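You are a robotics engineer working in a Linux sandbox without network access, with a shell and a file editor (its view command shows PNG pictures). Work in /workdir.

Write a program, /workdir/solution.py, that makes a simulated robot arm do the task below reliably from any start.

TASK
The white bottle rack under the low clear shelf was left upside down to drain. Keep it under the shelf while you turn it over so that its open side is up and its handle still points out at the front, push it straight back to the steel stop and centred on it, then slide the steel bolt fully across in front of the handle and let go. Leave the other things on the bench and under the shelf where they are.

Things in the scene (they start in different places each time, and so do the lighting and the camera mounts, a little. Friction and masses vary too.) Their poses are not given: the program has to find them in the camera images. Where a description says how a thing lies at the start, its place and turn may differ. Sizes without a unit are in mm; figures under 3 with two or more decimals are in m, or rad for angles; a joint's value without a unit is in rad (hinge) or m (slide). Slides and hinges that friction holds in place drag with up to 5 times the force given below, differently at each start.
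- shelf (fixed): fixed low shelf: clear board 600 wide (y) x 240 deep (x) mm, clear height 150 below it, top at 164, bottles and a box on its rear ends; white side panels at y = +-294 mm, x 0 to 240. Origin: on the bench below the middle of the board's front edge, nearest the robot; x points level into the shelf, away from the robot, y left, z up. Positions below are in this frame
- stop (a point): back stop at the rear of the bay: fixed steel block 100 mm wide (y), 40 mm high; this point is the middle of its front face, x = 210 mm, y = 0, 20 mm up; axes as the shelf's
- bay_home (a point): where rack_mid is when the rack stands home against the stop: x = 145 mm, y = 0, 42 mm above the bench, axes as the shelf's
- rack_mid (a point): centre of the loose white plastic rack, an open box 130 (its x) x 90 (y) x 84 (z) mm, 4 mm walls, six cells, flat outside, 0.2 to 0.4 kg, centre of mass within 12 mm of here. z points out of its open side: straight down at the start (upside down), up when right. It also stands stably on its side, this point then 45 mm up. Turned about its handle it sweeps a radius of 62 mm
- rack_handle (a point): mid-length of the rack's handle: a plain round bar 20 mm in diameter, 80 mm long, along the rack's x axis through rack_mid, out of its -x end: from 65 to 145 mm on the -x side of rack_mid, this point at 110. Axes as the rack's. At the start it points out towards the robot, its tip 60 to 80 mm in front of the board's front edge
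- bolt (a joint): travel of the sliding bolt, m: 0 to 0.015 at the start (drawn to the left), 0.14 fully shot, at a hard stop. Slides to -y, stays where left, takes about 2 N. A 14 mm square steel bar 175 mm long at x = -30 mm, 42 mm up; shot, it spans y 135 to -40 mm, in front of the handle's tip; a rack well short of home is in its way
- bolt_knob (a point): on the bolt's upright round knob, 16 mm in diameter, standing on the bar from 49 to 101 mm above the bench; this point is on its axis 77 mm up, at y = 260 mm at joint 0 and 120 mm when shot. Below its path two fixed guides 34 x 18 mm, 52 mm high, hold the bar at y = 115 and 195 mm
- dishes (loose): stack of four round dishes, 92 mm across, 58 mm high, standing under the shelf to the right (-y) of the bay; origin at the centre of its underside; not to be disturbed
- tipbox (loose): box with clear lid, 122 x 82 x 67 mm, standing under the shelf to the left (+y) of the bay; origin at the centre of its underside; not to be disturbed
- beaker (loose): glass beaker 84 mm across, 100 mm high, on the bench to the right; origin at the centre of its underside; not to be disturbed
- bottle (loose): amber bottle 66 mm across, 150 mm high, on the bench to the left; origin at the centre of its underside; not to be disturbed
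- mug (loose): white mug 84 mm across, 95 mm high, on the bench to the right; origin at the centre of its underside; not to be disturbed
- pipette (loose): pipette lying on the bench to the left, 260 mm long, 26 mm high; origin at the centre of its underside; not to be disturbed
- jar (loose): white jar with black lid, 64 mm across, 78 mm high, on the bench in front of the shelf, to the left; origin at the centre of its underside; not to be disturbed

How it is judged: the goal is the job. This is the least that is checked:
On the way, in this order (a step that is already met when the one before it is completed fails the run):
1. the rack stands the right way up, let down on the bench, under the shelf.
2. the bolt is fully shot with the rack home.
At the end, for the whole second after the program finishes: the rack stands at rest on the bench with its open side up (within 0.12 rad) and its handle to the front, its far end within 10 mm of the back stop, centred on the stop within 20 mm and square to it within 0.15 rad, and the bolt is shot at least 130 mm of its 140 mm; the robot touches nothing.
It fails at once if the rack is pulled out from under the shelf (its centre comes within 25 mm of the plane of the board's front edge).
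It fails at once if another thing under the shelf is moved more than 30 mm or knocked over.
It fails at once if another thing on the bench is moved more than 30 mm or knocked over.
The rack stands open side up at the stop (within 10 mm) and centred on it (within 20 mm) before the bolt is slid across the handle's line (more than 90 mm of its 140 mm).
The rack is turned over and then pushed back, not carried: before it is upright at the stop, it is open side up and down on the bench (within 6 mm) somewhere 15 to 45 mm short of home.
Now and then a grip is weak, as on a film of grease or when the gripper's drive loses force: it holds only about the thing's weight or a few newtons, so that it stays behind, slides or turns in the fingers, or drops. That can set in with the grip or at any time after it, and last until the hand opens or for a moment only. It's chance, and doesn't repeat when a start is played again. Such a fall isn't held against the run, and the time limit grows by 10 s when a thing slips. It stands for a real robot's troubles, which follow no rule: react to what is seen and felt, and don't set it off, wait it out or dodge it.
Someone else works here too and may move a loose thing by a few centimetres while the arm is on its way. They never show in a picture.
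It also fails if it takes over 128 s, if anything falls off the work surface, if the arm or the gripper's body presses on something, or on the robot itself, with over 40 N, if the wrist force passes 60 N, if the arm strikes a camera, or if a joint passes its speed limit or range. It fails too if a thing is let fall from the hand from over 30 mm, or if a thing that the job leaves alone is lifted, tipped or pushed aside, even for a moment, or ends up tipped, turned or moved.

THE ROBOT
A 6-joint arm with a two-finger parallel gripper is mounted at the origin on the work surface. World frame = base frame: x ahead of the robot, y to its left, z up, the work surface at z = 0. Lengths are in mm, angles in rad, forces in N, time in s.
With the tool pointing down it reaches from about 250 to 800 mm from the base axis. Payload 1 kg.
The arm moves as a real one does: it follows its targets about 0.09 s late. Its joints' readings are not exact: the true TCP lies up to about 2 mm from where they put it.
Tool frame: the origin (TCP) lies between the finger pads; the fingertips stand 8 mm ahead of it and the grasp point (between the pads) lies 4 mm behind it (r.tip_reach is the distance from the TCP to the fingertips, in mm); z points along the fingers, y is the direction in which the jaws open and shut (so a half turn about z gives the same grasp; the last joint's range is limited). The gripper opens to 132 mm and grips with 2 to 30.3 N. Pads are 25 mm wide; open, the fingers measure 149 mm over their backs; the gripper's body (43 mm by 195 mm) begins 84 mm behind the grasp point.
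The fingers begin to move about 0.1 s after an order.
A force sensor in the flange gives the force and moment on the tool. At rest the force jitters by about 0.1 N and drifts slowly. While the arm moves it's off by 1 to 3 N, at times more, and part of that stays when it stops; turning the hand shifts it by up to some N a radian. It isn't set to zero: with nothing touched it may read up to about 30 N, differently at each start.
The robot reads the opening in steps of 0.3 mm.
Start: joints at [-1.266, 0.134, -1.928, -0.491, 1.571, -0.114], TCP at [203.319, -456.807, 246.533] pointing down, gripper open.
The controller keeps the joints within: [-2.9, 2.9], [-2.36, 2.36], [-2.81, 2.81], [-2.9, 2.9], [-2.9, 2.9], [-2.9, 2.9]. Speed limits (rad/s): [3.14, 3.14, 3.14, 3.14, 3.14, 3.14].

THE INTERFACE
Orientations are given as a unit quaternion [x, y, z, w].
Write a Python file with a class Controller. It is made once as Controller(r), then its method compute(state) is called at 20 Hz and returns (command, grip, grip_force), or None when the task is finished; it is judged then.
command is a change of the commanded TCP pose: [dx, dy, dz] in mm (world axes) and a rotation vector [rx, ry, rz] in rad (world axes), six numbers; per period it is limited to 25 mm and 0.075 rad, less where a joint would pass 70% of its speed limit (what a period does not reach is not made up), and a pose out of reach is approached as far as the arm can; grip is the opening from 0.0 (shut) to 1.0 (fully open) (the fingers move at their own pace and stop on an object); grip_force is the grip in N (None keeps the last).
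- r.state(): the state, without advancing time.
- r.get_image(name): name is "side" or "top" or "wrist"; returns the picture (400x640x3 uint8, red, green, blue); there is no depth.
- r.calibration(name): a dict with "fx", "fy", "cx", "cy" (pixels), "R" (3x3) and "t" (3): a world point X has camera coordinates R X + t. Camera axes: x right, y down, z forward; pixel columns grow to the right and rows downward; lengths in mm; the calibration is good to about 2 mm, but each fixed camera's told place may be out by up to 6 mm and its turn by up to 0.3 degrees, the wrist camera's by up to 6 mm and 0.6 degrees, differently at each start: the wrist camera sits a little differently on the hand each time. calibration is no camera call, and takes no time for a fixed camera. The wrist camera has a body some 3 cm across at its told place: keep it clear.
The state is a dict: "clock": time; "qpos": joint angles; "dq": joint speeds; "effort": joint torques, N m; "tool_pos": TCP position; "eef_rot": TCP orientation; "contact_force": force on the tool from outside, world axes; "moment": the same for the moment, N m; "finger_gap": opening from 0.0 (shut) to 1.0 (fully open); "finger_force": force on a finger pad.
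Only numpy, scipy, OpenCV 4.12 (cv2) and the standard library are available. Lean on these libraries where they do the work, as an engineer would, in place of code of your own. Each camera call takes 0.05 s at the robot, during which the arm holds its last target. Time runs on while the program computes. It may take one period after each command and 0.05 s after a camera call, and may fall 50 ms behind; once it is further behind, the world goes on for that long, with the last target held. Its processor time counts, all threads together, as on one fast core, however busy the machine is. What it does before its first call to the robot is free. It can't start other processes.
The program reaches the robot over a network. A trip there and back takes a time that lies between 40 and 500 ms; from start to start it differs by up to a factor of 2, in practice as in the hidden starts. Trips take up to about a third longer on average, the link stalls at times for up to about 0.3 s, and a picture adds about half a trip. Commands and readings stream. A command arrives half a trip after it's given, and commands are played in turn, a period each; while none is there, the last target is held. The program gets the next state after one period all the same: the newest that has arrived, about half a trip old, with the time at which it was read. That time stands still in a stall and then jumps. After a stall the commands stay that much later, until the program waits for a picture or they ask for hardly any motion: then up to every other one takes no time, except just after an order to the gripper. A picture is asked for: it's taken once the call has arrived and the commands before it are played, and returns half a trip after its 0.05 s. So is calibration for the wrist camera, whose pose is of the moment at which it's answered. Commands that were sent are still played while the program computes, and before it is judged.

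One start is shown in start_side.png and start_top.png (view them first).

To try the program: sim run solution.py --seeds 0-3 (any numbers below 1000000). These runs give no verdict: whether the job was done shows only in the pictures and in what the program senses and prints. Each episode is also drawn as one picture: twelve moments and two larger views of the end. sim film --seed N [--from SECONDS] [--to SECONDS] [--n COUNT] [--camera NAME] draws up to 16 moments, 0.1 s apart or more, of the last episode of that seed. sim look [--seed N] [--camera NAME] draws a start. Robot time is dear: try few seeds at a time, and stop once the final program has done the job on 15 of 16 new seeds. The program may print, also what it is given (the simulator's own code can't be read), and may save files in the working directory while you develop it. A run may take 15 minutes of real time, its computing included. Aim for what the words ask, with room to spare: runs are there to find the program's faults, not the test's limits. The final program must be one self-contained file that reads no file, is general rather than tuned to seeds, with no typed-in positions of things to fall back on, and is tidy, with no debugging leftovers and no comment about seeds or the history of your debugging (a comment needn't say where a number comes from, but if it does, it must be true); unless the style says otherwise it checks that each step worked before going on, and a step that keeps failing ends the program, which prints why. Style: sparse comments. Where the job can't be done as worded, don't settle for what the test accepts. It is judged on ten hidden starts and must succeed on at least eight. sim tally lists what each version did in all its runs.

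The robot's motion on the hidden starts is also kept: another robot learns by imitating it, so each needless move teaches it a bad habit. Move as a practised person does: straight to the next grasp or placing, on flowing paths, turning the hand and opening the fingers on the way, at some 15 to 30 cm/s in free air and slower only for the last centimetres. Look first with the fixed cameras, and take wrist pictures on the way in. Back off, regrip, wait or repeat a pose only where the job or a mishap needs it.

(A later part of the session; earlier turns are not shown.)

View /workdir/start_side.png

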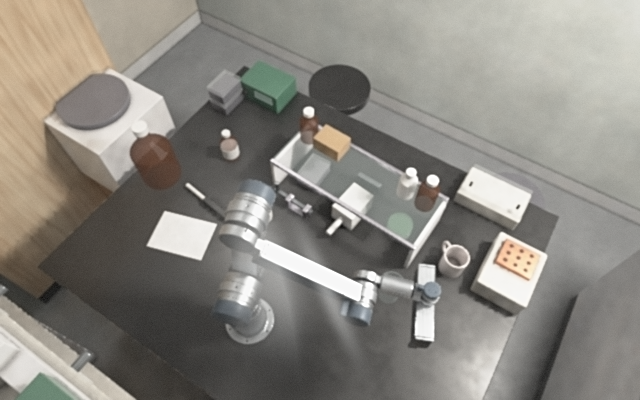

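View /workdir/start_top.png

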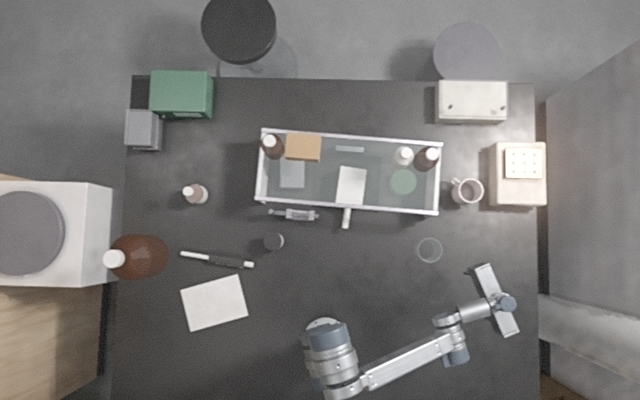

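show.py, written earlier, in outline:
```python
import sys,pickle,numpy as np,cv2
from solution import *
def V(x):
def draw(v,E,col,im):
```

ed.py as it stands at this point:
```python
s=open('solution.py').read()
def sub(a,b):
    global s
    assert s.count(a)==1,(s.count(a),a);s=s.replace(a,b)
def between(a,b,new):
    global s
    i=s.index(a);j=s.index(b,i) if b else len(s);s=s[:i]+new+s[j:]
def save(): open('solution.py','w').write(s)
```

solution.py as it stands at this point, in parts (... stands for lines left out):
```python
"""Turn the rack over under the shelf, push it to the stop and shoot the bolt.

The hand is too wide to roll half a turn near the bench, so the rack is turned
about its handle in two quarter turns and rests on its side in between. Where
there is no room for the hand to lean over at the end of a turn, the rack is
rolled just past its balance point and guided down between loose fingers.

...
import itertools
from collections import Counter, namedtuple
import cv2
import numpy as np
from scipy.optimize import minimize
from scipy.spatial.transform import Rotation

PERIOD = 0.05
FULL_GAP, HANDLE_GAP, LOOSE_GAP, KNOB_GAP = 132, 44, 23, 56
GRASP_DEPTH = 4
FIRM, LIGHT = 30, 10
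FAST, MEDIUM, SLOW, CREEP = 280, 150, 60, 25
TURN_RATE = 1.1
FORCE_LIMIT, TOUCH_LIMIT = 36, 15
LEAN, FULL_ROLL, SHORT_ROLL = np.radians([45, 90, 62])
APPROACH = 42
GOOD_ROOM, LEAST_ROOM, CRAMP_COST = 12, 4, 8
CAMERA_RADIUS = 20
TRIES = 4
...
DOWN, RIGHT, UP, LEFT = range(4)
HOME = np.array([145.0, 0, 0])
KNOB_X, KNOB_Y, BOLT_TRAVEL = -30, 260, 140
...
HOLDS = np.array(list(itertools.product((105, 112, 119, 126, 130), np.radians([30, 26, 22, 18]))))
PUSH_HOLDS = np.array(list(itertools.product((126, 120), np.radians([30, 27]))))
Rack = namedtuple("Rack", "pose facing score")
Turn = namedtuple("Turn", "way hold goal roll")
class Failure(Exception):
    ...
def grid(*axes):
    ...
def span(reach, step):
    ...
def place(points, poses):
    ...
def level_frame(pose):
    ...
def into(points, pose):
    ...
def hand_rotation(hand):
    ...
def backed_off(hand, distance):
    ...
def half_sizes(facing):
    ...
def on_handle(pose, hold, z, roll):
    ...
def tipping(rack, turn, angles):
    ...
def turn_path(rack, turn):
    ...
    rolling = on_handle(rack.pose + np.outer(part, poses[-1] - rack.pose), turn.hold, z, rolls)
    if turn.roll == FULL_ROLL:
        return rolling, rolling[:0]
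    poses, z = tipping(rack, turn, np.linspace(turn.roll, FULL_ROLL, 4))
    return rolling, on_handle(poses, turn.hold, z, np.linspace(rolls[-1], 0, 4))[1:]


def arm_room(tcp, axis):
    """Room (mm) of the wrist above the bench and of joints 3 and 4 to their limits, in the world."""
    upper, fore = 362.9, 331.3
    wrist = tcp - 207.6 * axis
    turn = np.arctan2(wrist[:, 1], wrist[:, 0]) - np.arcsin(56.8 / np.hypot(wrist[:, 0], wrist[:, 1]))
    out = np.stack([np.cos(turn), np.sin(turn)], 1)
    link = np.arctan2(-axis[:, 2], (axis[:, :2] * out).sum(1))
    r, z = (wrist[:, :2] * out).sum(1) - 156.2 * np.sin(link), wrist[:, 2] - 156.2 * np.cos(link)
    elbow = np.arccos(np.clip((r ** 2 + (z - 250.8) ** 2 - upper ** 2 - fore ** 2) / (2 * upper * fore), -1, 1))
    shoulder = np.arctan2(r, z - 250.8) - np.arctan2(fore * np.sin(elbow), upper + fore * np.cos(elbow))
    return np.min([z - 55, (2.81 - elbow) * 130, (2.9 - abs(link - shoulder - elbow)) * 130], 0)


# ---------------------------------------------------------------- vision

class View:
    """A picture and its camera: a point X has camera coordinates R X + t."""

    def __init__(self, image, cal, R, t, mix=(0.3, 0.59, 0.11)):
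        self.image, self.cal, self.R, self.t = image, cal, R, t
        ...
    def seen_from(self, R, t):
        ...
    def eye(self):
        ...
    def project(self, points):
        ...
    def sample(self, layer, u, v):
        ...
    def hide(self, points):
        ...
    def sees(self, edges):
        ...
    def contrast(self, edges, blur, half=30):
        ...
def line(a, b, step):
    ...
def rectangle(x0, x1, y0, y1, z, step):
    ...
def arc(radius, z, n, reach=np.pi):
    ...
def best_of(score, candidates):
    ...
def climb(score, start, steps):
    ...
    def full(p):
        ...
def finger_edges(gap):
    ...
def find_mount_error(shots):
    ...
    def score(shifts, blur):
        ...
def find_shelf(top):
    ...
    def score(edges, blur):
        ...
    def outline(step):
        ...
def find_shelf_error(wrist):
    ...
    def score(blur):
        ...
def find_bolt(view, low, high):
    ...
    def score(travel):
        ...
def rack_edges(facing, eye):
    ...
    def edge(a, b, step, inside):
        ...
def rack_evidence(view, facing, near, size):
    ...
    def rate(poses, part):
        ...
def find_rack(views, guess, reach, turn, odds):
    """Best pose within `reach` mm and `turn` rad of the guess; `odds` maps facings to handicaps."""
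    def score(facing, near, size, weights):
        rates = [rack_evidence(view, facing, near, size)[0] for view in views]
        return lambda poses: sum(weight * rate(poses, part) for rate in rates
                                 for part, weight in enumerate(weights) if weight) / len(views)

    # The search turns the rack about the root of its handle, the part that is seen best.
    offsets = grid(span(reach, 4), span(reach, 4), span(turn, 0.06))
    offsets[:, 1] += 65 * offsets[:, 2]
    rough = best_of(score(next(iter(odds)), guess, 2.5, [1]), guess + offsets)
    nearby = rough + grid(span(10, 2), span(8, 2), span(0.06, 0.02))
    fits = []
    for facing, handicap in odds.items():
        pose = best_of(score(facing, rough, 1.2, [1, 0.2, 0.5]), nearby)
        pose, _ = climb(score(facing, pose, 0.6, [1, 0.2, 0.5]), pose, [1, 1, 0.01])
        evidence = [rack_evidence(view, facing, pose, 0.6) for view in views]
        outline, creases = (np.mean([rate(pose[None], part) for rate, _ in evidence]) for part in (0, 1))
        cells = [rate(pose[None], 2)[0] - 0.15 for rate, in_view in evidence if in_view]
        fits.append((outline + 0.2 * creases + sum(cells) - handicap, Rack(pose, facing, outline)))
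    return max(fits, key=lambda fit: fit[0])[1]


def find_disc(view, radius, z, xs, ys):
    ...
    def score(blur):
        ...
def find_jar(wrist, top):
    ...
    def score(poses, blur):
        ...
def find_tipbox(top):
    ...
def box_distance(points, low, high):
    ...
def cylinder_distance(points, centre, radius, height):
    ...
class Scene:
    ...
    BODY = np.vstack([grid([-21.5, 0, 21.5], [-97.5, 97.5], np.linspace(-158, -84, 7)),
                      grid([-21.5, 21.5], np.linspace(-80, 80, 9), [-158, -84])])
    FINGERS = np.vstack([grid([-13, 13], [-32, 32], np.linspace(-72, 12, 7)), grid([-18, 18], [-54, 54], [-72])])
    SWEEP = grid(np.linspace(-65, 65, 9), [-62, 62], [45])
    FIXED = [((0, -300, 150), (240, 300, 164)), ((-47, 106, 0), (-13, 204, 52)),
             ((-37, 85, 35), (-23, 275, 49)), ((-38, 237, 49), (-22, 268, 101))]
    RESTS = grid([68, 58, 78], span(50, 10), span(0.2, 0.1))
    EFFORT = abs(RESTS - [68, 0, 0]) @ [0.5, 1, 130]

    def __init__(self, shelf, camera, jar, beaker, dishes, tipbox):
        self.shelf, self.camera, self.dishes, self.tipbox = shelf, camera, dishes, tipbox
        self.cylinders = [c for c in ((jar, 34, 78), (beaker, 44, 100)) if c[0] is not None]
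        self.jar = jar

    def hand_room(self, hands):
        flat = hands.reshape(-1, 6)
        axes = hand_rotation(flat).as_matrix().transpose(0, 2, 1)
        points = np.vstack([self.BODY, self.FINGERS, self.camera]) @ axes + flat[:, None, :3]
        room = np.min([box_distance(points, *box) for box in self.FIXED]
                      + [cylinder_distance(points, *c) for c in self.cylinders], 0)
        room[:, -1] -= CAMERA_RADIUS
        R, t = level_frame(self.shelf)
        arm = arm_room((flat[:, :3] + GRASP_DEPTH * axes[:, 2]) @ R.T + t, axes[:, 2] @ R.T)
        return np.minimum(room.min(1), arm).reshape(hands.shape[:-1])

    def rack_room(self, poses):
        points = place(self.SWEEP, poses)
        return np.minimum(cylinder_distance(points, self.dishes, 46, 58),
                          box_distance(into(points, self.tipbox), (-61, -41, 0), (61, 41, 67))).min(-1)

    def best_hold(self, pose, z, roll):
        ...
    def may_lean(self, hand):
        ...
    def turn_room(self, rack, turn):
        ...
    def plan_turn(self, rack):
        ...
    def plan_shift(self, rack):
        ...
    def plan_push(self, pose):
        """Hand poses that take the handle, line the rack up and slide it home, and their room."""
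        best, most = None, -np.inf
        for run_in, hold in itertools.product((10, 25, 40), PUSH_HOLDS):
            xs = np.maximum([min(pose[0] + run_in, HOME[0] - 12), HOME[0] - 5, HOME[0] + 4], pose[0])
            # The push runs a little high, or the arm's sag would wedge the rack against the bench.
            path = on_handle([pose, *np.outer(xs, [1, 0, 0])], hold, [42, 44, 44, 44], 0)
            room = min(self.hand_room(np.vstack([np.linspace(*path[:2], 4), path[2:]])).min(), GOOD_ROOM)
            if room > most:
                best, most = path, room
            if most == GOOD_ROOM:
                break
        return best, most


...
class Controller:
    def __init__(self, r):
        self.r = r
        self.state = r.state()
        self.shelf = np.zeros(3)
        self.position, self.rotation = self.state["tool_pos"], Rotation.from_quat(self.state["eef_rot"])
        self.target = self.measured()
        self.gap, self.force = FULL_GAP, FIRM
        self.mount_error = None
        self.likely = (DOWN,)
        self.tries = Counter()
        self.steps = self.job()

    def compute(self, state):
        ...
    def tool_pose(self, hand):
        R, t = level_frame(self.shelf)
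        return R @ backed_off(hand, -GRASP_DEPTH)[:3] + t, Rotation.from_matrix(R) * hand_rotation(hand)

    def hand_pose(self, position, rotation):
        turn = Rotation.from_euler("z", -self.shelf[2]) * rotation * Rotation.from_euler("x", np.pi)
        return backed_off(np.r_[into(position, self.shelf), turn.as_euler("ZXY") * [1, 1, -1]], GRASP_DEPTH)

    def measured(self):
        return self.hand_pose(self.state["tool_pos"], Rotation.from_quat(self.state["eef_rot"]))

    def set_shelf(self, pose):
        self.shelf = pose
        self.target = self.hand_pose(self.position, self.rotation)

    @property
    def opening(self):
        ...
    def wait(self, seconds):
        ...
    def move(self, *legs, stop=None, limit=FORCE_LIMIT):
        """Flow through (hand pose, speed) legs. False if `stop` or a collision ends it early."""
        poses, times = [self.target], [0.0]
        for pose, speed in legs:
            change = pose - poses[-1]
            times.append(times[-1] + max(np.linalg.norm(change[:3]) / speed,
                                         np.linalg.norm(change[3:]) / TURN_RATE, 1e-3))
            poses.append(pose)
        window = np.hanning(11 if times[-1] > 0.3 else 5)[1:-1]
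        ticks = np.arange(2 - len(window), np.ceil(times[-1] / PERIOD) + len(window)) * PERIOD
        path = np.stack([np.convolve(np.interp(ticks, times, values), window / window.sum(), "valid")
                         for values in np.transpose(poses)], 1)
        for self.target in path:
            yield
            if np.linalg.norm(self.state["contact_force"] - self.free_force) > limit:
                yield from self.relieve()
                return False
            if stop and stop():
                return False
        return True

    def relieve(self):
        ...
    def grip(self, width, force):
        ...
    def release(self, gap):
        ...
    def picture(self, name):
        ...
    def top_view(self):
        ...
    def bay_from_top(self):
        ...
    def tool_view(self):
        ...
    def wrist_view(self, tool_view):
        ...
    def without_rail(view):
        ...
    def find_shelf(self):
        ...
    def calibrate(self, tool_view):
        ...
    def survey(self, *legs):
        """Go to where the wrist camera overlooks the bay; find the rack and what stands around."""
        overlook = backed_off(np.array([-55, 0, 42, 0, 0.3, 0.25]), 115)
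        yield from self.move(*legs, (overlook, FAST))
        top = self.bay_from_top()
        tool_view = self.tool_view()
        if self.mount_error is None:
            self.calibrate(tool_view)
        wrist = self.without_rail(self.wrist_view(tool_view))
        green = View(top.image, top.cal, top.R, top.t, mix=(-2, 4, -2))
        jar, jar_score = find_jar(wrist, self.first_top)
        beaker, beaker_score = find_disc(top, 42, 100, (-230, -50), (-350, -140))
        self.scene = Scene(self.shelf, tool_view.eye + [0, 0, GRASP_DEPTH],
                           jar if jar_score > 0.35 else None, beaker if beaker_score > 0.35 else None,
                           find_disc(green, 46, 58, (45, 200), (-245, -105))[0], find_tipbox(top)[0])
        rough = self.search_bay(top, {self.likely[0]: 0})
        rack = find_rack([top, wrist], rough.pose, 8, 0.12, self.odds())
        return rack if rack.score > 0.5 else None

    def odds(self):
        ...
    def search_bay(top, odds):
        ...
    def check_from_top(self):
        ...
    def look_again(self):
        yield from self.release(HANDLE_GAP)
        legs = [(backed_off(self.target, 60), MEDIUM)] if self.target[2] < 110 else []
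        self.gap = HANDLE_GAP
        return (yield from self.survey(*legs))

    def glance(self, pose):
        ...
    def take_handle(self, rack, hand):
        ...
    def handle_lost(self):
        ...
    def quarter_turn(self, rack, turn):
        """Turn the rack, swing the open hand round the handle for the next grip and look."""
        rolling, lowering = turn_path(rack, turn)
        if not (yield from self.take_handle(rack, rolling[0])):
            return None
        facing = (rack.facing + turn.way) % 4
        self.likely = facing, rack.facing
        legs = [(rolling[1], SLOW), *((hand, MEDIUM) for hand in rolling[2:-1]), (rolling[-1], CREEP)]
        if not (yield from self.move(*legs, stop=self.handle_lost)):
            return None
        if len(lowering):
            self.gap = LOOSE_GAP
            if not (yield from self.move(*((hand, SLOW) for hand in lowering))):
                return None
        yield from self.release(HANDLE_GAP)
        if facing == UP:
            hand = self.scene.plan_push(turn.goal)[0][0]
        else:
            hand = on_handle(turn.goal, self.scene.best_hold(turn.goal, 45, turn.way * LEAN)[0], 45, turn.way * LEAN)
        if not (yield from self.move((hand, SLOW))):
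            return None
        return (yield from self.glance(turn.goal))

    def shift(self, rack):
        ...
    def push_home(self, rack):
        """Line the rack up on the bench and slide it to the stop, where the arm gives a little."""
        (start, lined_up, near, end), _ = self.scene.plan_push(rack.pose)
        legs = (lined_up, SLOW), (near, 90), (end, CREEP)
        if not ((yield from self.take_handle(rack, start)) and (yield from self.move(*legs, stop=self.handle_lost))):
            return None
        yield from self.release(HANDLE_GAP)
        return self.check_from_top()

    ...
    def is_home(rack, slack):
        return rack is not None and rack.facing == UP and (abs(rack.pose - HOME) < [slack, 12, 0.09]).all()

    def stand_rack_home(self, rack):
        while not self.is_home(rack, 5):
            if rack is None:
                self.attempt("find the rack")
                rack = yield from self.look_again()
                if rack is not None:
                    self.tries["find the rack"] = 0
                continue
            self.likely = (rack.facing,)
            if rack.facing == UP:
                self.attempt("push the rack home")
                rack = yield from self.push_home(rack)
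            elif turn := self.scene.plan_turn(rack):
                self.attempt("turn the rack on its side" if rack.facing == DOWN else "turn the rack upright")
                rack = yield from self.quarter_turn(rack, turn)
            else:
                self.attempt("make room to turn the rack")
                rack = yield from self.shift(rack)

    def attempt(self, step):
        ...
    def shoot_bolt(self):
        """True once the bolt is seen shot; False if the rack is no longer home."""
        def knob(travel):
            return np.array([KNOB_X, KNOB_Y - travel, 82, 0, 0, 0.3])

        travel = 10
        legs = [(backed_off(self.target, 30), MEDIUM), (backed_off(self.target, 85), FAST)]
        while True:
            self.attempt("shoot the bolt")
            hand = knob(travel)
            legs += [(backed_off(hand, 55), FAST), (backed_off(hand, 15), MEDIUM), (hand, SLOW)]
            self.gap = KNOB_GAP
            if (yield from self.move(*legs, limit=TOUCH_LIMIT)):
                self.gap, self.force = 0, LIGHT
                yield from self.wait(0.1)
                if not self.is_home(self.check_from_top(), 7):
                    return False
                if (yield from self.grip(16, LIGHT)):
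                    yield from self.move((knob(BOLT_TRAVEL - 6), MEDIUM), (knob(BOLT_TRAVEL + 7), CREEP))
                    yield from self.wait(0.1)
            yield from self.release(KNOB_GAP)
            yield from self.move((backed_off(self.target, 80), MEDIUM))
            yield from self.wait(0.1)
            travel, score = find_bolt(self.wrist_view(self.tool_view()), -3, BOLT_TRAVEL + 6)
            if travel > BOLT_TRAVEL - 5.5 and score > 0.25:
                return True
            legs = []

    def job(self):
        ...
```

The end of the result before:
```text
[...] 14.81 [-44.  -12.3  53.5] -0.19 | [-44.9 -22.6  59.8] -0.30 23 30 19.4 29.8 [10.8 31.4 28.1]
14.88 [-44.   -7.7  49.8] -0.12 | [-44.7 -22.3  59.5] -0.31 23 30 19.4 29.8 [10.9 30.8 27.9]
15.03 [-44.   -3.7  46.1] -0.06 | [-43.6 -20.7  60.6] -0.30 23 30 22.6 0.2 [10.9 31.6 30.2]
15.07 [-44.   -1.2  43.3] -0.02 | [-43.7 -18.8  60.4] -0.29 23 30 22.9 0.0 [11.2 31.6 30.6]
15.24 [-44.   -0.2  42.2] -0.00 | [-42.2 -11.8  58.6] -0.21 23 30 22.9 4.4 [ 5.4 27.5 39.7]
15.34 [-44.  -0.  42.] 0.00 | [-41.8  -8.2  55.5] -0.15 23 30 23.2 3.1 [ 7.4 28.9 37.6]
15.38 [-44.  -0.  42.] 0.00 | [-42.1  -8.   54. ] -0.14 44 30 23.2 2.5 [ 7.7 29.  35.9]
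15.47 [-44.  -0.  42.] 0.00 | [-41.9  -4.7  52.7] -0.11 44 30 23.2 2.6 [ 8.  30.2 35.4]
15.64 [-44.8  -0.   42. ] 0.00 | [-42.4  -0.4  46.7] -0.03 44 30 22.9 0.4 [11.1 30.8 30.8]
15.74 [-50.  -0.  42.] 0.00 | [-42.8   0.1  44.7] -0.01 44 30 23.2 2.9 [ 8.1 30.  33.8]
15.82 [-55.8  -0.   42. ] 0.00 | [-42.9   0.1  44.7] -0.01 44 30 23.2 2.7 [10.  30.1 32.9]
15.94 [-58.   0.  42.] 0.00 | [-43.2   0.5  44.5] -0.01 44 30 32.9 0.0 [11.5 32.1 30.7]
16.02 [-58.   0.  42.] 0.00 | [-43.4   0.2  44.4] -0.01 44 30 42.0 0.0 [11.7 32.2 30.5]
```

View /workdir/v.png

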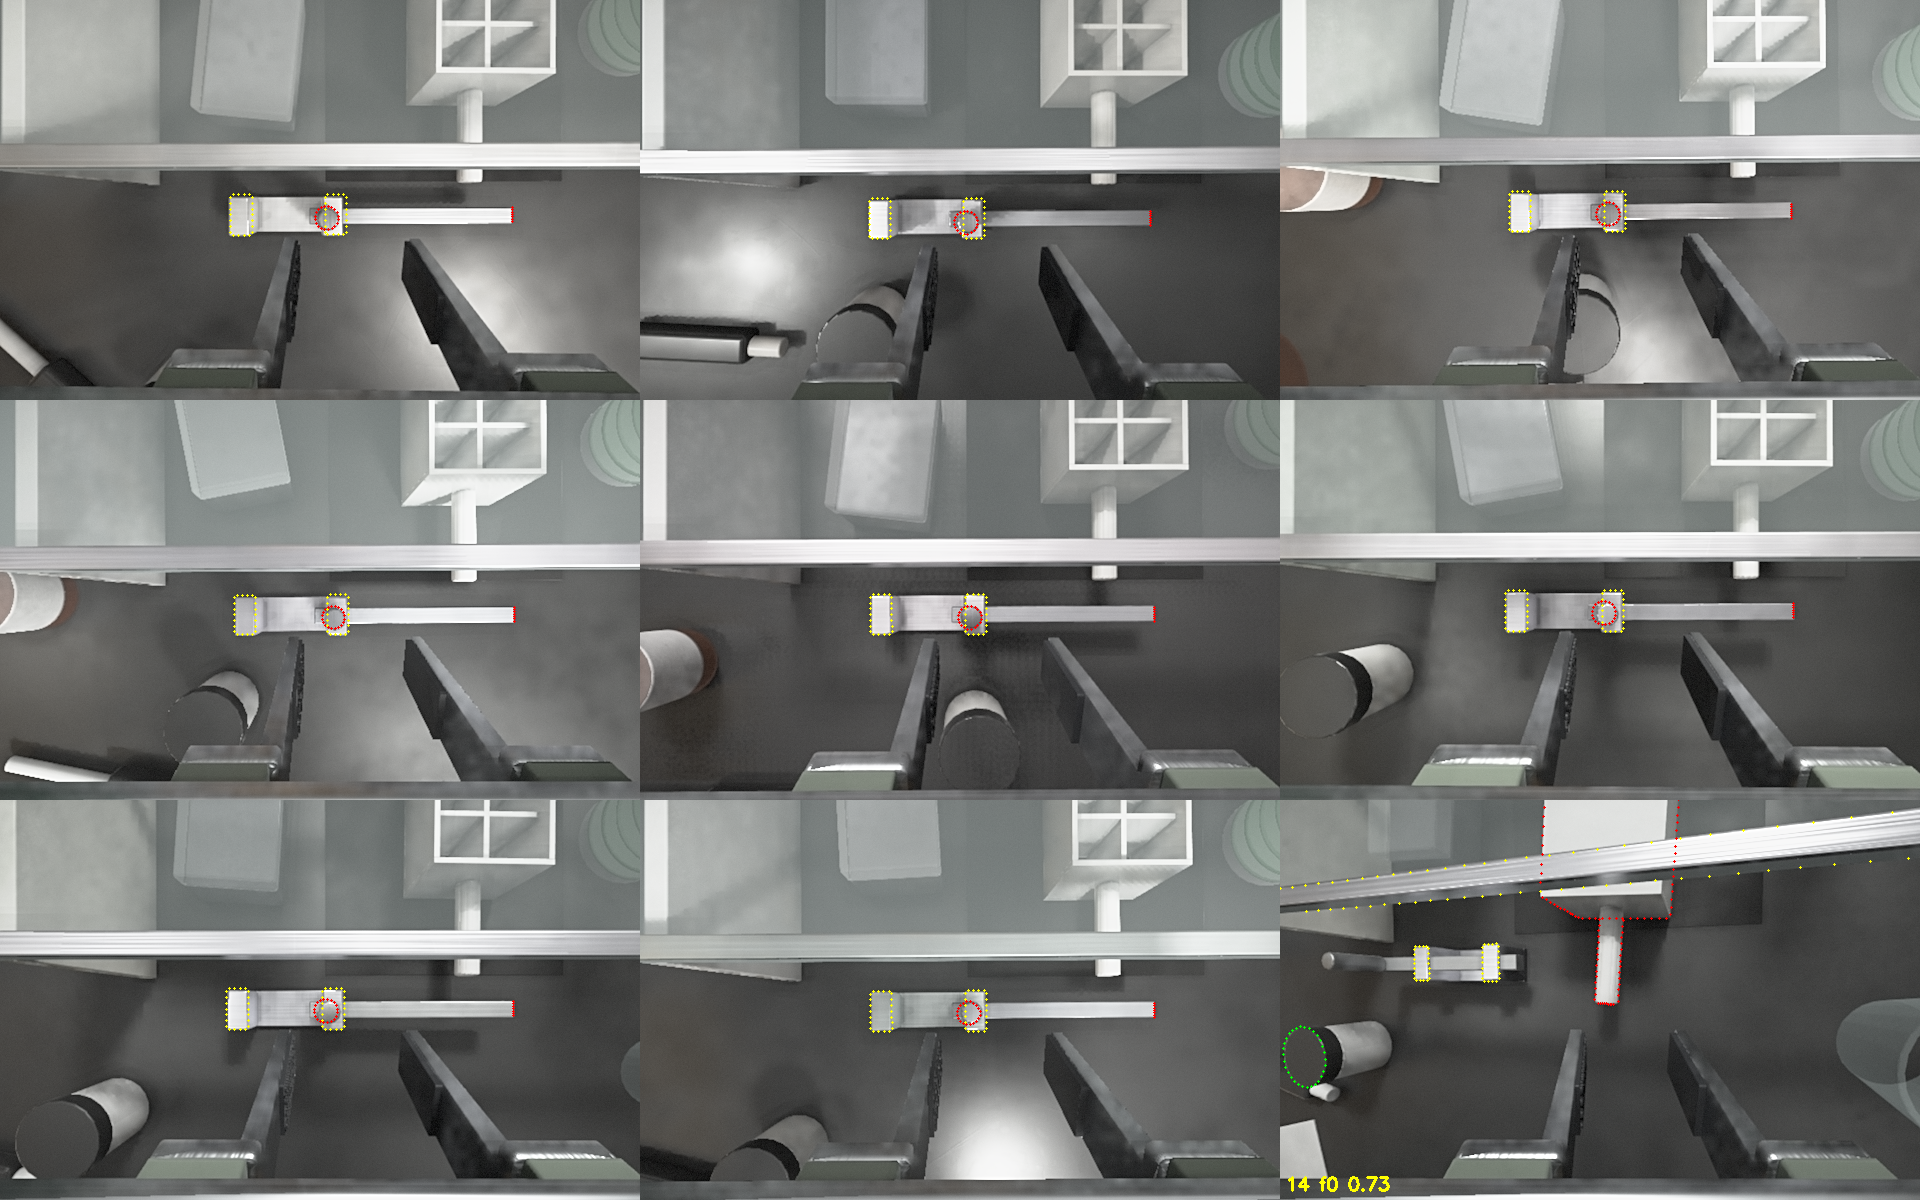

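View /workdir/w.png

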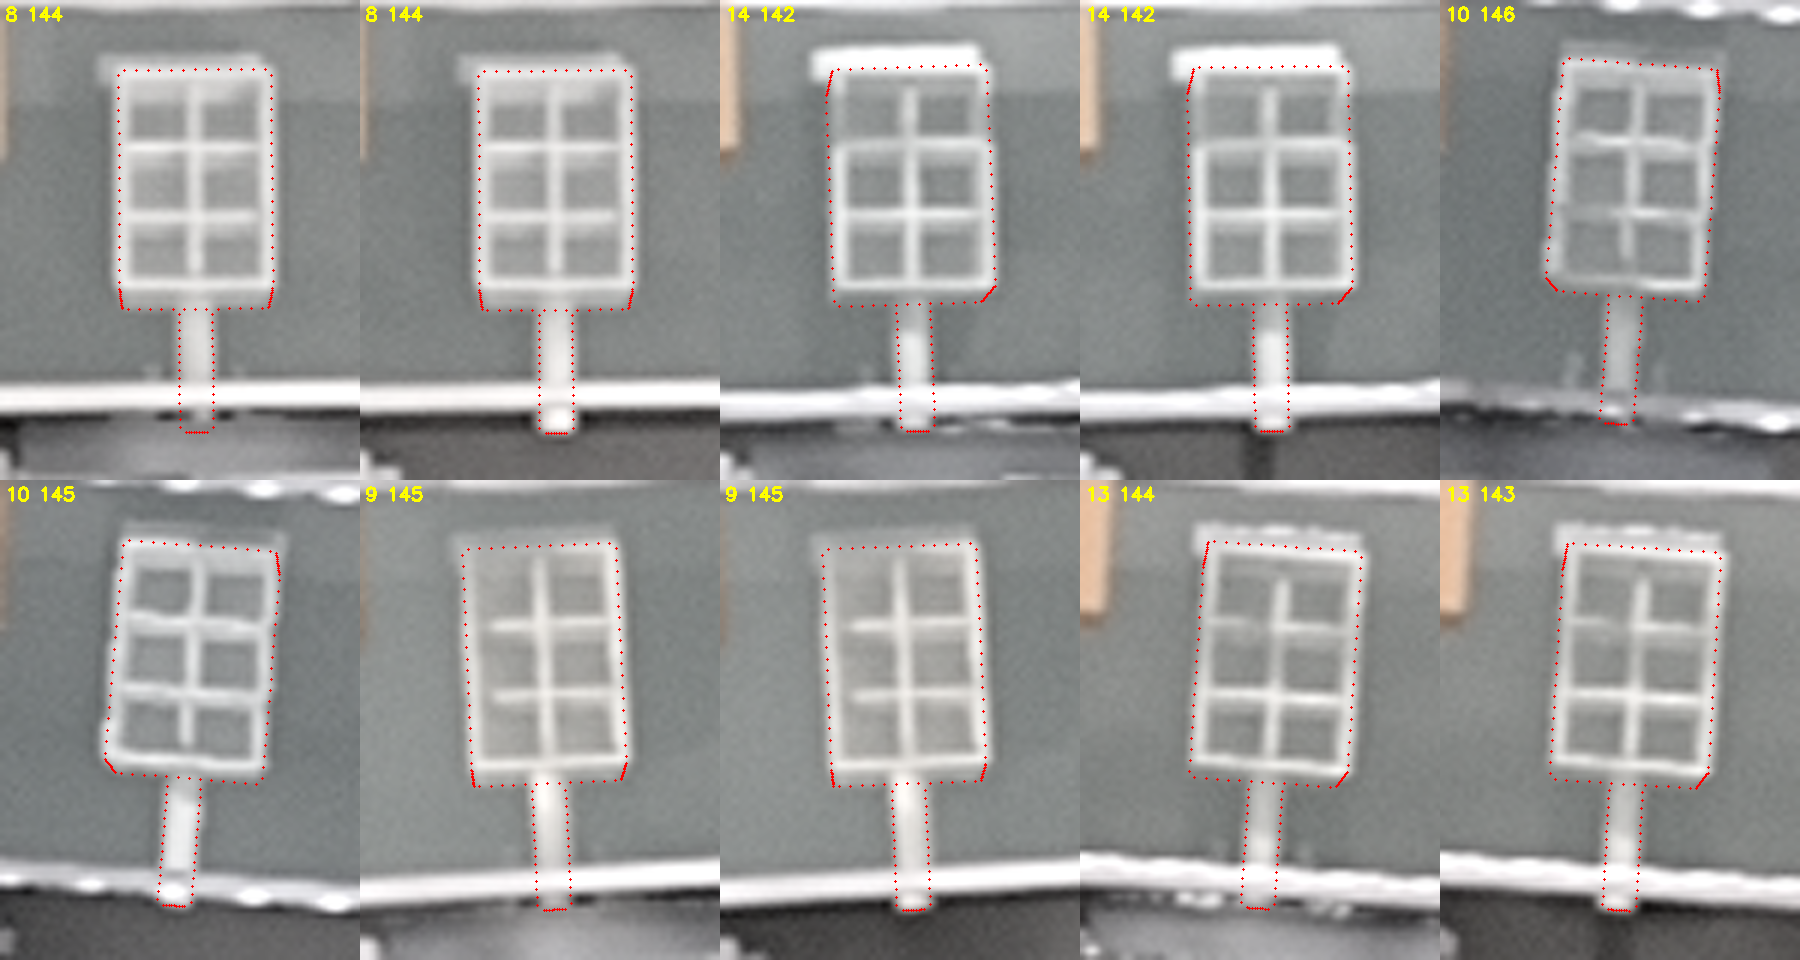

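```bash
cd /workdir; cat > t9.py <<'E'
from show import *
np.set_printoptions(precision=2,suppress=True,linewidth=200)
for n in map(int,sys.argv[1:]):
  R=pickle.load(open('data/r%03d.pkl'%n,'rb'));c=Controller.__new__(Controller);c.shelf=R['shelf'];L=R['log'];out=[]
  for i in range(60,len(L)-1):
    if L[i+1][3]['clock']-L[i][3]['clock']>.45: c.state=L[i+1][3];e=c.measured()-L[i][0];out.append('%.1f/%.3f'%(np.linalg.norm(e[:3]),np.linalg.norm(e[3:])))
  dq=np.array([l[3]['dq'] for l in L]);i,j=np.unravel_index(abs(dq).argmax(),dq.shape)
  for name,a,o in R['calls']:
    if name=='find_shelf': top=Controller.without_rail(V(a[0]).seen_from(*level_frame(o[0])));r=Controller.search_bay(top,{0:0})
    if name=='find_rack' and len(a[0])==2: d=np.array(o[0])-r.pose;break
  print(n,out,'dq',j+1,'%.2f at %.1f'%(dq[i,j],L[i][3]['clock']),'moved',d)
E
python3 t9.py $(seq 2 15)
```

```text
2 ['1.3/0.003'] dq 4 -1.85 at 12.9 moved [-1.15 -0.49  0.01]
3 ['1.6/0.004', '1.1/0.002', '1.3/0.004', '0.7/0.001', '15.8/0.048', '0.9/0.001', '1.2/0.001'] dq 4 -1.70 at 6.0 moved [ 2.97  1.51 -0.01]
4 ['1.2/0.002', '1.2/0.003', '1.9/0.004', '1.4/0.003'] dq 4 -1.79 at 6.6 moved [4.63 2.65 0.  ]
5 ['1.1/0.002', '1.1/0.002', '1.7/0.004', '0.9/0.001', '1.0/0.002'] dq 2 1.30 at 6.0 moved [ 2.72 -0.43 -0.01]
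6 ['1.8/0.007', '1.1/0.006', '1.8/0.006', '1.5/0.006', '2.1/0.005'] dq 4 -2.14 at 6.1 moved [ 2.74  1.59 -0.  ]
7 ['0.7/0.001', '0.9/0.003', '1.6/0.004', '1.7/0.004', '1.0/0.003', '1.4/0.003'] dq 4 -1.47 at 5.2 moved [ 3.18 -0.87  0.01]
8 ['1.2/0.003', '0.9/0.003', '0.9/0.001', '1.3/0.003'] dq 2 1.21 at 6.3 moved [ 1.72  1.7  -0.  ]
9 ['0.6/0.001', '0.9/0.003', '0.9/0.002', '1.3/0.003'] dq 5 -1.25 at 8.2 moved [4.11 1.42 0.04]
10 ['2.2/0.007', '1.8/0.007', '2.9/0.007', '2.5/0.003'] dq 4 -2.15 at 6.0 moved [-0.02  1.77  0.  ]
11 ['1.2/0.004', '1.2/0.004', '2.0/0.005', '1.6/0.004'] dq 4 -2.03 at 5.5 moved [ 4.   -0.79  0.02]
12 ['1.1/0.002', '1.1/0.003', '2.6/0.006', '1.3/0.003'] dq 4 -1.96 at 6.5 moved [-0.42  0.83 -0.  ]
13 ['0.7/0.001', '0.8/0.003', '1.4/0.003', '1.2/0.004'] dq 2 1.35 at 5.2 moved [ 3.94  1.21 -0.01]
14 ['0.6/0.001', '0.8/0.003', '0.8/0.002', '1.4/0.004'] dq 5 -1.22 at 8.4 moved [12.71  0.94 -0.02]
15 ['1.0/0.002', '1.0/0.003', '0.8/0.002', '1.6/0.005'] dq 4 -1.44 at 8.0 moved [-0.16  3.18  0.01]
```

```bash
cd /workdir; cp solution.py v3.py; python3 - <<'E'
from ed import *
between("def arm_room(","# ---------------------------------------------------------------- vision",'''def arm_shape(hands, shelf):
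    """Angles of joints 1 to 4 and the height of joint 4 for hand poses (n, 6)."""
    shoulder_height, upper, fore, link, reach, offset = 250.8, 362.9, 331.3, 156.2, 207.6, 56.8
    R, t = level_frame(shelf)
    axis = hand_rotation(hands).apply([0, 0, 1]) @ R.T
    x, y, z = (hands[:, :3] @ R.T + t - (reach - GRASP_DEPTH) * axis).T
    base = np.arctan2(y, x) - np.arcsin(offset / np.hypot(x, y))
    tilt = np.arctan2(-axis[:, 2], axis[:, 0] * np.cos(base) + axis[:, 1] * np.sin(base))
    out = x * np.cos(base) + y * np.sin(base) - link * np.sin(tilt)
    up = z - link * np.cos(tilt) - shoulder_height
    elbow = np.arccos(np.clip((out ** 2 + up ** 2 - upper ** 2 - fore ** 2) / (2 * upper * fore), -1, 1))
    shoulder = np.arctan2(out, up) - np.arctan2(fore * np.sin(elbow), upper + fore * np.cos(elbow))
    return np.stack([base, shoulder, -elbow, tilt - shoulder - elbow], 1), up + shoulder_height


''')
between("        R, t = level_frame(self.shelf)\n        arm =","    def rack_room",'''        joints, wrist_height = arm_shape(flat, self.shelf)
        joint_room = 130 * (JOINT_LIMITS - abs(joints)).min(1)
        return np.min([room.min(1), wrist_height - 55, joint_room], 0).reshape(hands.shape[:-1])

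''')
sub('''    def hand_room(self, hands):
''','''    def hand_room(self, hands):
        """Least clearance of each hand pose; the joints' way to their limits counts as such too."""
''')
sub("TURN_RATE = 1.1","TURN_RATE, JOINT_RATE = 1.1, 1.5\nJOINT_LIMITS = np.array([2.9, 2.36, 2.81, 2.9])")
between("        poses, times = [self.target]","        window =",'''        poses = np.array([self.target] + [pose for pose, _ in legs])
        steps = np.diff(poses, axis=0)
        durations = np.max([np.linalg.norm(steps[:, :3], axis=1) / [speed for _, speed in legs],
                            np.linalg.norm(steps[:, 3:], axis=1) / TURN_RATE,
                            abs(np.diff(arm_shape(poses, self.shelf)[0], axis=0)).max(1) / JOINT_RATE], 0)
        times = np.r_[0, np.cumsum(durations + 1e-3)]
''')
sub("for values in np.transpose(poses)]","for values in poses.T]")
sub("FIRM, LIGHT = 30, 10","FIRM, YIELDING, LIGHT = 30, 18, 10")
sub("HOME[0] - 5, HOME[0] + 4]","HOME[0] - 5, HOME[0] + 3.5]")
between("        legs = (lined_up, SLOW)","        yield from self.release(HANDLE_GAP)\n        return self.check",'''
        def watch():
            if self.target[0] > near[0] - 5:
                self.force = YIELDING
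            return self.handle_lost()

        if not ((yield from self.take_handle(rack, start))
                and (yield from self.move((lined_up, SLOW), (near, 90), (end, CREEP), stop=watch))):
            return None
''')
sub("where the arm gives a little.","where grip and arm give a little.")
sub("[slack, 12, 0.09]","[slack, 14, 0.09]");sub("self.is_home(rack, 5)","self.is_home(rack, 6)");sub("self.check_from_top(), 7)","self.check_from_top(), 8)")
sub('''    offsets = grid(span(reach, 4), span(reach, 4), span(turn, 0.06))
''','''    step = 6 if reach > 30 else 4
    offsets = grid(span(reach, step), span(reach, step), span(turn, step / 66))
''')
sub("guess, 2.5, [1])","guess, 0.65 * step, [1])")
sub("rough.pose, 8, 0.12,","rough.pose, 20, 0.13,")
sub('''        if self.mount_error is None:
''','''        if np.linalg.norm(self.state["tool_pos"] - self.position) > 5:
            self.read_pose()
        if self.mount_error is None:
''')
sub('''        self.position, self.rotation = self.state["tool_pos"], Rotation.from_quat(self.state["eef_rot"])
        self.target = self.measured()
''','''        self.read_pose()
''')
sub('''    def set_shelf(''','''    def read_pose(self):
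        """Count the next commands from where the arm rests."""
        self.position, self.rotation = self.state["tool_pos"], Rotation.from_quat(self.state["eef_rot"])
        self.target = self.measured()

    def set_shelf(''')
between("            travel, score = find_bolt(","            legs = []",'''            view = self.wrist_view(self.tool_view())
            travel, score = find_bolt(view, -3, BOLT_TRAVEL + 6)
            if travel > BOLT_TRAVEL - 5.5 and score > 0.25:
                if not self.is_home(find_rack([self.without_rail(view)], HOME, 20, 0.24, {UP: 0}), 8):
                    raise Failure("the bolt is shot, but the rack has left the stop")
                return True
''')
save()
E
cat > t10.py <<'E'
from show import *
import time
np.set_printoptions(precision=2,suppress=True,linewidth=200)
for n in map(int,sys.argv[1:]):
  R=pickle.load(open('data/r%03d.pkl'%n,'rb'));out=[]
  for name,a,o in R['calls']:
    if name=='find_rack' and len(a[0])==2:
      vs=[V(x) for x in a[0]];t=time.time();r=Controller.search_bay(vs[0],{o[1]:0});r=find_rack(vs,r.pose,20,.13,{o[1]:0});out.append(('S',r.pose-o[0],round(time.time()-t,2)))
    if name=='find_rack' and len(a[0])==1 and a[0][0][2]['fx']>400 and o[1]==2: r=Controller.search_bay(V(a[0][0]),{2:0,0:0});out.append((r.facing,r.pose[0].round(1).item()))
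    if name=='find_bolt': r=find_rack([Controller.without_rail(V(a[0]))],HOME,20,.24,{2:0});out.append(('end',r.pose))
  print(n,*out)
E
python3 t10.py $(seq 3 15)
cat > inj_tail.py <<'E'
import os
_B2=Controller
class Controller(_B2):
    """Development only: injected faults."""
    def __init__(s,r):
        super().__init__(r);s.n=0;s.weak=False;s.nb=0
    def quarter_turn(s,rack,turn):
        s.n+=1
        if s.n==1 and 'OFF' in MODE: rack=rack._replace(pose=rack.pose+MODE['OFF']);print('      INJECT offset')
        s.weak=s.n in MODE.get('WEAK',());s.t0=None
        o=yield from super().quarter_turn(rack,turn);s.weak=False;return o
    def compute(s,st):
        o=super().compute(st)
        if o and s.weak and s.gap==0 and abs(s.target[4])<MODE.get('AT',1): o=(o[0],o[1],2.)
        if o and MODE.get('BOLT') and s.tries['shoot the bolt']==1 and s.gap==0 and s.target[1]<200: o=(o[0],1.,2.)
        return o
E
for m in "a {'OFF':[0,26,0],'WEAK':(3,),'AT':.3}" "b {'WEAK':(1,),'AT':1,'BOLT':1}" "c {'OFF':[-28,0,0],'WEAK':(2,),'AT':.6}"; do set -- $m; (cat solution.py dbg_tail.py; echo "MODE=$2"; cat inj_tail.py) > inj_$1.py; done
F='find_(disc|tipbox|mount|shelf)|printed|drawn'
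sim run inj_a.py --seeds 205 | grep -vE "$F"; sim run inj_b.py --seeds 204 | grep -vE "$F"; sim run inj_c.py --seeds 203 | grep -vE "$F"
```

```text
3 ('S', array([-0.03,  0.14,  0.  ]), 0.22) ('S', array([-0.79, -0.17, -0.  ]), 0.12) (2, 110.5) ('end', array([120.43,  -1.77,   0.3 ]))
4 ('S', array([0., 0., 0.]), 0.11) (2, 144.6) (2, 144.0) ('end', array([143.94,  -0.56,  -0.  ]))
5 ('S', array([0., 0., 0.]), 0.11) (2, 145.1) (2, 138.2) (2, 145.3) (2, 138.6)
6 ('S', array([ 0.22, -0.23, -0.  ]), 0.11) (2, 129.8) (2, 145.6) (2, 145.2) ('end', array([142.17,   1.6 ,   0.  ]))
7 ('S', array([0.03, 0.01, 0.  ]), 0.1) (2, 127.9) (2, 144.1) ('end', array([143.41,  -3.23,  -0.01])) (2, 143.9) ('end', array([142.26,  -2.91,  -0.01]))
8 ('S', array([0., 0., 0.]), 0.12) (2, 144.3) (2, 143.7) ('end', array([142.18,  -3.72,  -0.01]))
9 ('S', array([ 0.04, -0.03,  0.  ]), 0.12) (2, 144.9) (2, 144.7) ('end', array([143.99,   0.44,   0.  ]))
10 ('S', array([ 0.03,  0.12, -0.  ]), 0.11) (2, 146.4) (2, 145.3) ('end', array([143.94,   2.9 ,   0.01]))
11 ('S', array([0., 0., 0.]), 0.14) (2, 146.4) (2, 146.0) ('end', array([143.3 ,   2.19,   0.  ]))
12 ('S', array([ 0.05, -0.06,  0.  ]), 0.11) (2, 144.2) (2, 144.1) ('end', array([144.06,   2.66,   0.01]))
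13 ('S', array([ 0.02,  0.01, -0.  ]), 0.12) (2, 144.3) (2, 143.3) ('end', array([141.49,  -0.56,  -0.01]))
14 ('S', array([ 0.1 , -0.03, -0.  ]), 0.13) (2, 143.0) (2, 142.3) ('end', array([142.76,  -2.98,  -0.01]))
15 ('S', array([ 0.02, -0.07, -0.  ]), 0.11) (2, 146.0) (2, 145.3) ('end', array([144.06,   0.4 ,   0.01]))
seed 205: ran (27.22 s, 0.83 s of it while the program computed)
  peaks (forces smoothed over 0.04 s; joint_speed as a share of its limit): {'wrist_N': 20.86, 'joint_speed': 0.52}
      3.8 find_jar [[-91.58, 339.83, 0.0], 0.59] cpu 0.09
      3.8 find_rack [[69.65, -22.08, -0.08], 0.0, 0.77] cpu 0.09
      3.8 find_rack [[72.56, -20.51, -0.1], 0.0, 0.74] cpu 0.05
          plan (1, array([105.  ,   0.52]), array([68.,  0.,  0.]), 1.57) 13.4 cpu 0.01
          INJECT offset
     11.1 find_rack [[73.78, -3.89, -0.03], 1.0, 0.63] cpu 0.09
          plan (1, array([105.  ,   0.52]), array([68.,  0.,  0.]), 1.57) 13.4 cpu 0.01
     16.1 find_rack [[65.74, -0.6, -0.0], 2.0, 0.71] cpu 0.08
          move 16.9-18.6 True [22.5   0.   44.    0.    0.    0.52] dF 14.0 gap 19.7
     19.2 find_rack [[144.7, -4.97, -0.0], 2.0, 0.56] cpu 0.09
     22.1 find_rack [[144.43, -4.96, -0.0], 2.0, 0.58] cpu 0.09
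          move 22.2-24.0 True [-30.  113.   82.    0.    0.    0.3] dF 13.2 gap 15.7
          move 24.3-25.3 True [-53.64 113.   158.43   0.     0.     0.3 ] dF 22.1 gap 56.1
     25.8 find_bolt [136.5, 0.52] cpu 0.00
     25.8 find_rack [[142.08, -2.76, -0.01], 2.0, 0.51] cpu 0.04
    Done: the rack stands open side up at the stop and the bolt is shot.
    /workdir/data/r016.pkl q [-1.27 -0.05 -2.59 -2.62  0.87 -0.48] [ 0.28  1.21 -1.93 -0.49  2.48  0.36]
1 run
seed 204: ran (44.07 s, 1.06 s of it while the program computed)
  peaks (forces smoothed over 0.04 s; joint_speed as a share of its limit): {'wrist_N': 28.32, 'joint_speed': 0.5}
      5.1 find_jar [[-138.57, 114.18, 0.0], 0.67] cpu 0.07
      5.1 find_rack [[67.25, -17.23, -0.04], 0.0, 0.77] cpu 0.07
      5.1 find_rack [[66.65, -16.54, -0.05], 0.0, 0.7] cpu 0.05
          plan (1, array([105.  ,   0.52]), array([68.,  0.,  0.]), 1.08) 18.1 cpu 0.01
          move 9.4-10.2 True [-37.    -0.    45.     0.     0.     0.52] dF 25.8 gap 23.2
          move 10.3-11.6 True [-37.     0.    45.     0.     0.79   0.52] dF 28.8 gap 43.9
     12.4 find_rack [[81.71, -23.42, -0.16], 0.0, 0.6] cpu 0.11
          plan (1, array([105.  ,   0.52]), array([68.,  0.,  0.]), 1.08) 14.5 cpu 0.01
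     18.5 find_rack [[62.18, -2.57, -0.02], 1.0, 0.62] cpu 0.09
          plan (1, array([105.  ,   0.52]), array([68.,  0.,  0.]), 1.08) 16.9 cpu 0.01
     23.8 find_rack [[63.0, -7.44, -0.09], 2.0, 0.7] cpu 0.09
     27.4 find_rack [[131.0, 0.3, -0.01], 2.0, 0.56] cpu 0.09
          move 28.6-29.5 True [22.5   0.   44.    0.    0.    0.52] dF 14.9 gap 19.7
     30.4 find_rack [[143.54, 4.01, -0.02], 2.0, 0.54] cpu 0.09
     33.4 find_rack [[143.56, 3.99, -0.02], 2.0, 0.57] cpu 0.09
          move 33.5-35.2 True [-30.  113.   82.    0.    0.    0.3] dF 16.6 gap 132.0
     37.2 find_bolt [88.5, 0.59] cpu 0.01
     39.1 find_rack [[143.45, 4.01, -0.02], 2.0, 0.58] cpu 0.09
          move 39.2-40.5 True [-30.  113.   82.    0.    0.    0.3] dF 15.2 gap 15.7
          move 40.8-41.7 True [-53.64 113.   158.43   0.     0.     0.3 ] dF 16.9 gap 56.1
     42.5 find_bolt [138.0, 0.6] cpu 0.00
     42.5 find_rack [[143.95, 6.71, 0.01], 2.0, 0.51] cpu 0.04
    Done: the rack stands open side up at the stop and the bolt is shot.
    /workdir/data/r017.pkl q [-1.27 -0.12 -2.53 -2.54  1.22 -0.2 ] [ 0.53  1.19 -1.93 -0.49  2.36  0.58]
1 run
seed 203: ran (40.4 s, 1.18 s of it while the program computed)
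  peaks (forces smoothed over 0.04 s; joint_speed as a share of its limit): {'wrist_N': 20.76, 'joint_speed': 0.52}
      4.2 find_jar [[-118.66, 223.49, 0.0], 0.64] cpu 0.06
      4.2 find_rack [[69.21, 22.22, -0.02], 0.0, 0.69] cpu 0.06
      4.2 find_rack [[71.03, 22.09, -0.01], 0.0, 0.72] cpu 0.05
          plan (1, array([105.  ,   0.52]), array([ 68., -10.,   0.]), 1.57) 13.4 cpu 0.01
          INJECT offset
          move 6.8-7.8 False [-51.55   9.35  67.56  -0.01   0.13   0.52] dF 9.6 gap 5.6
     10.3 find_jar [[-118.56, 223.47, 0.0], 0.66] cpu 0.06
     10.3 find_rack [[70.07, 21.68, -0.09], 1.0, 0.69] cpu 0.06
     10.3 find_rack [[71.49, 22.62, -0.06], 0.0, 0.72] cpu 0.12
          plan (1, array([105.  ,   0.52]), array([ 68., -10.,   0.]), 1.57) 13.4 cpu 0.01
          move 15.5-17.4 True [-37.   -10.    45.     0.     0.79   0.52] dF 19.7 gap 43.9
     18.0 find_rack [[70.45, -5.31, 0.11], 0.0, 0.62] cpu 0.09
          plan (1, array([119.  ,   0.52]), array([ 68., -10.,   0.]), 1.57) 18.1 cpu 0.01
     23.9 find_rack [[66.73, -11.16, -0.01], 1.0, 0.64] cpu 0.08
          plan (1, array([105.  ,   0.52]), array([ 68., -10.,   0.]), 1.57) 13.4 cpu 0.00
     29.1 find_rack [[64.85, -14.33, -0.01], 2.0, 0.7] cpu 0.07
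          move 30.0-31.7 True [22.5   0.   44.    0.    0.    0.52] dF 12.3 gap 19.7
     32.4 find_rack [[146.55, -0.49, -0.02], 2.0, 0.6] cpu 0.08
     35.2 find_rack [[145.87, -0.58, -0.01], 2.0, 0.69] cpu 0.08
          move 35.4-37.1 True [-30.  113.   82.    0.    0.    0.3] dF 15.2 gap 15.7
          move 37.5-38.4 True [-53.64 113.   158.43   0.     0.     0.3 ] dF 17.5 gap 56.1
     38.9 find_bolt [138.5, 0.64] cpu 0.00
     38.9 find_rack [[143.75, 1.57, 0.0], 2.0, 0.62] cpu 0.03
    Done: the rack stands open side up at the stop and the bolt is shot.
    /workdir/data/r018.pkl q [-1.27 -0.2  -2.68 -2.7   0.69 -0.24] [ 0.56  1.25 -1.93 -0.49  2.44  0.62]
1 run
```

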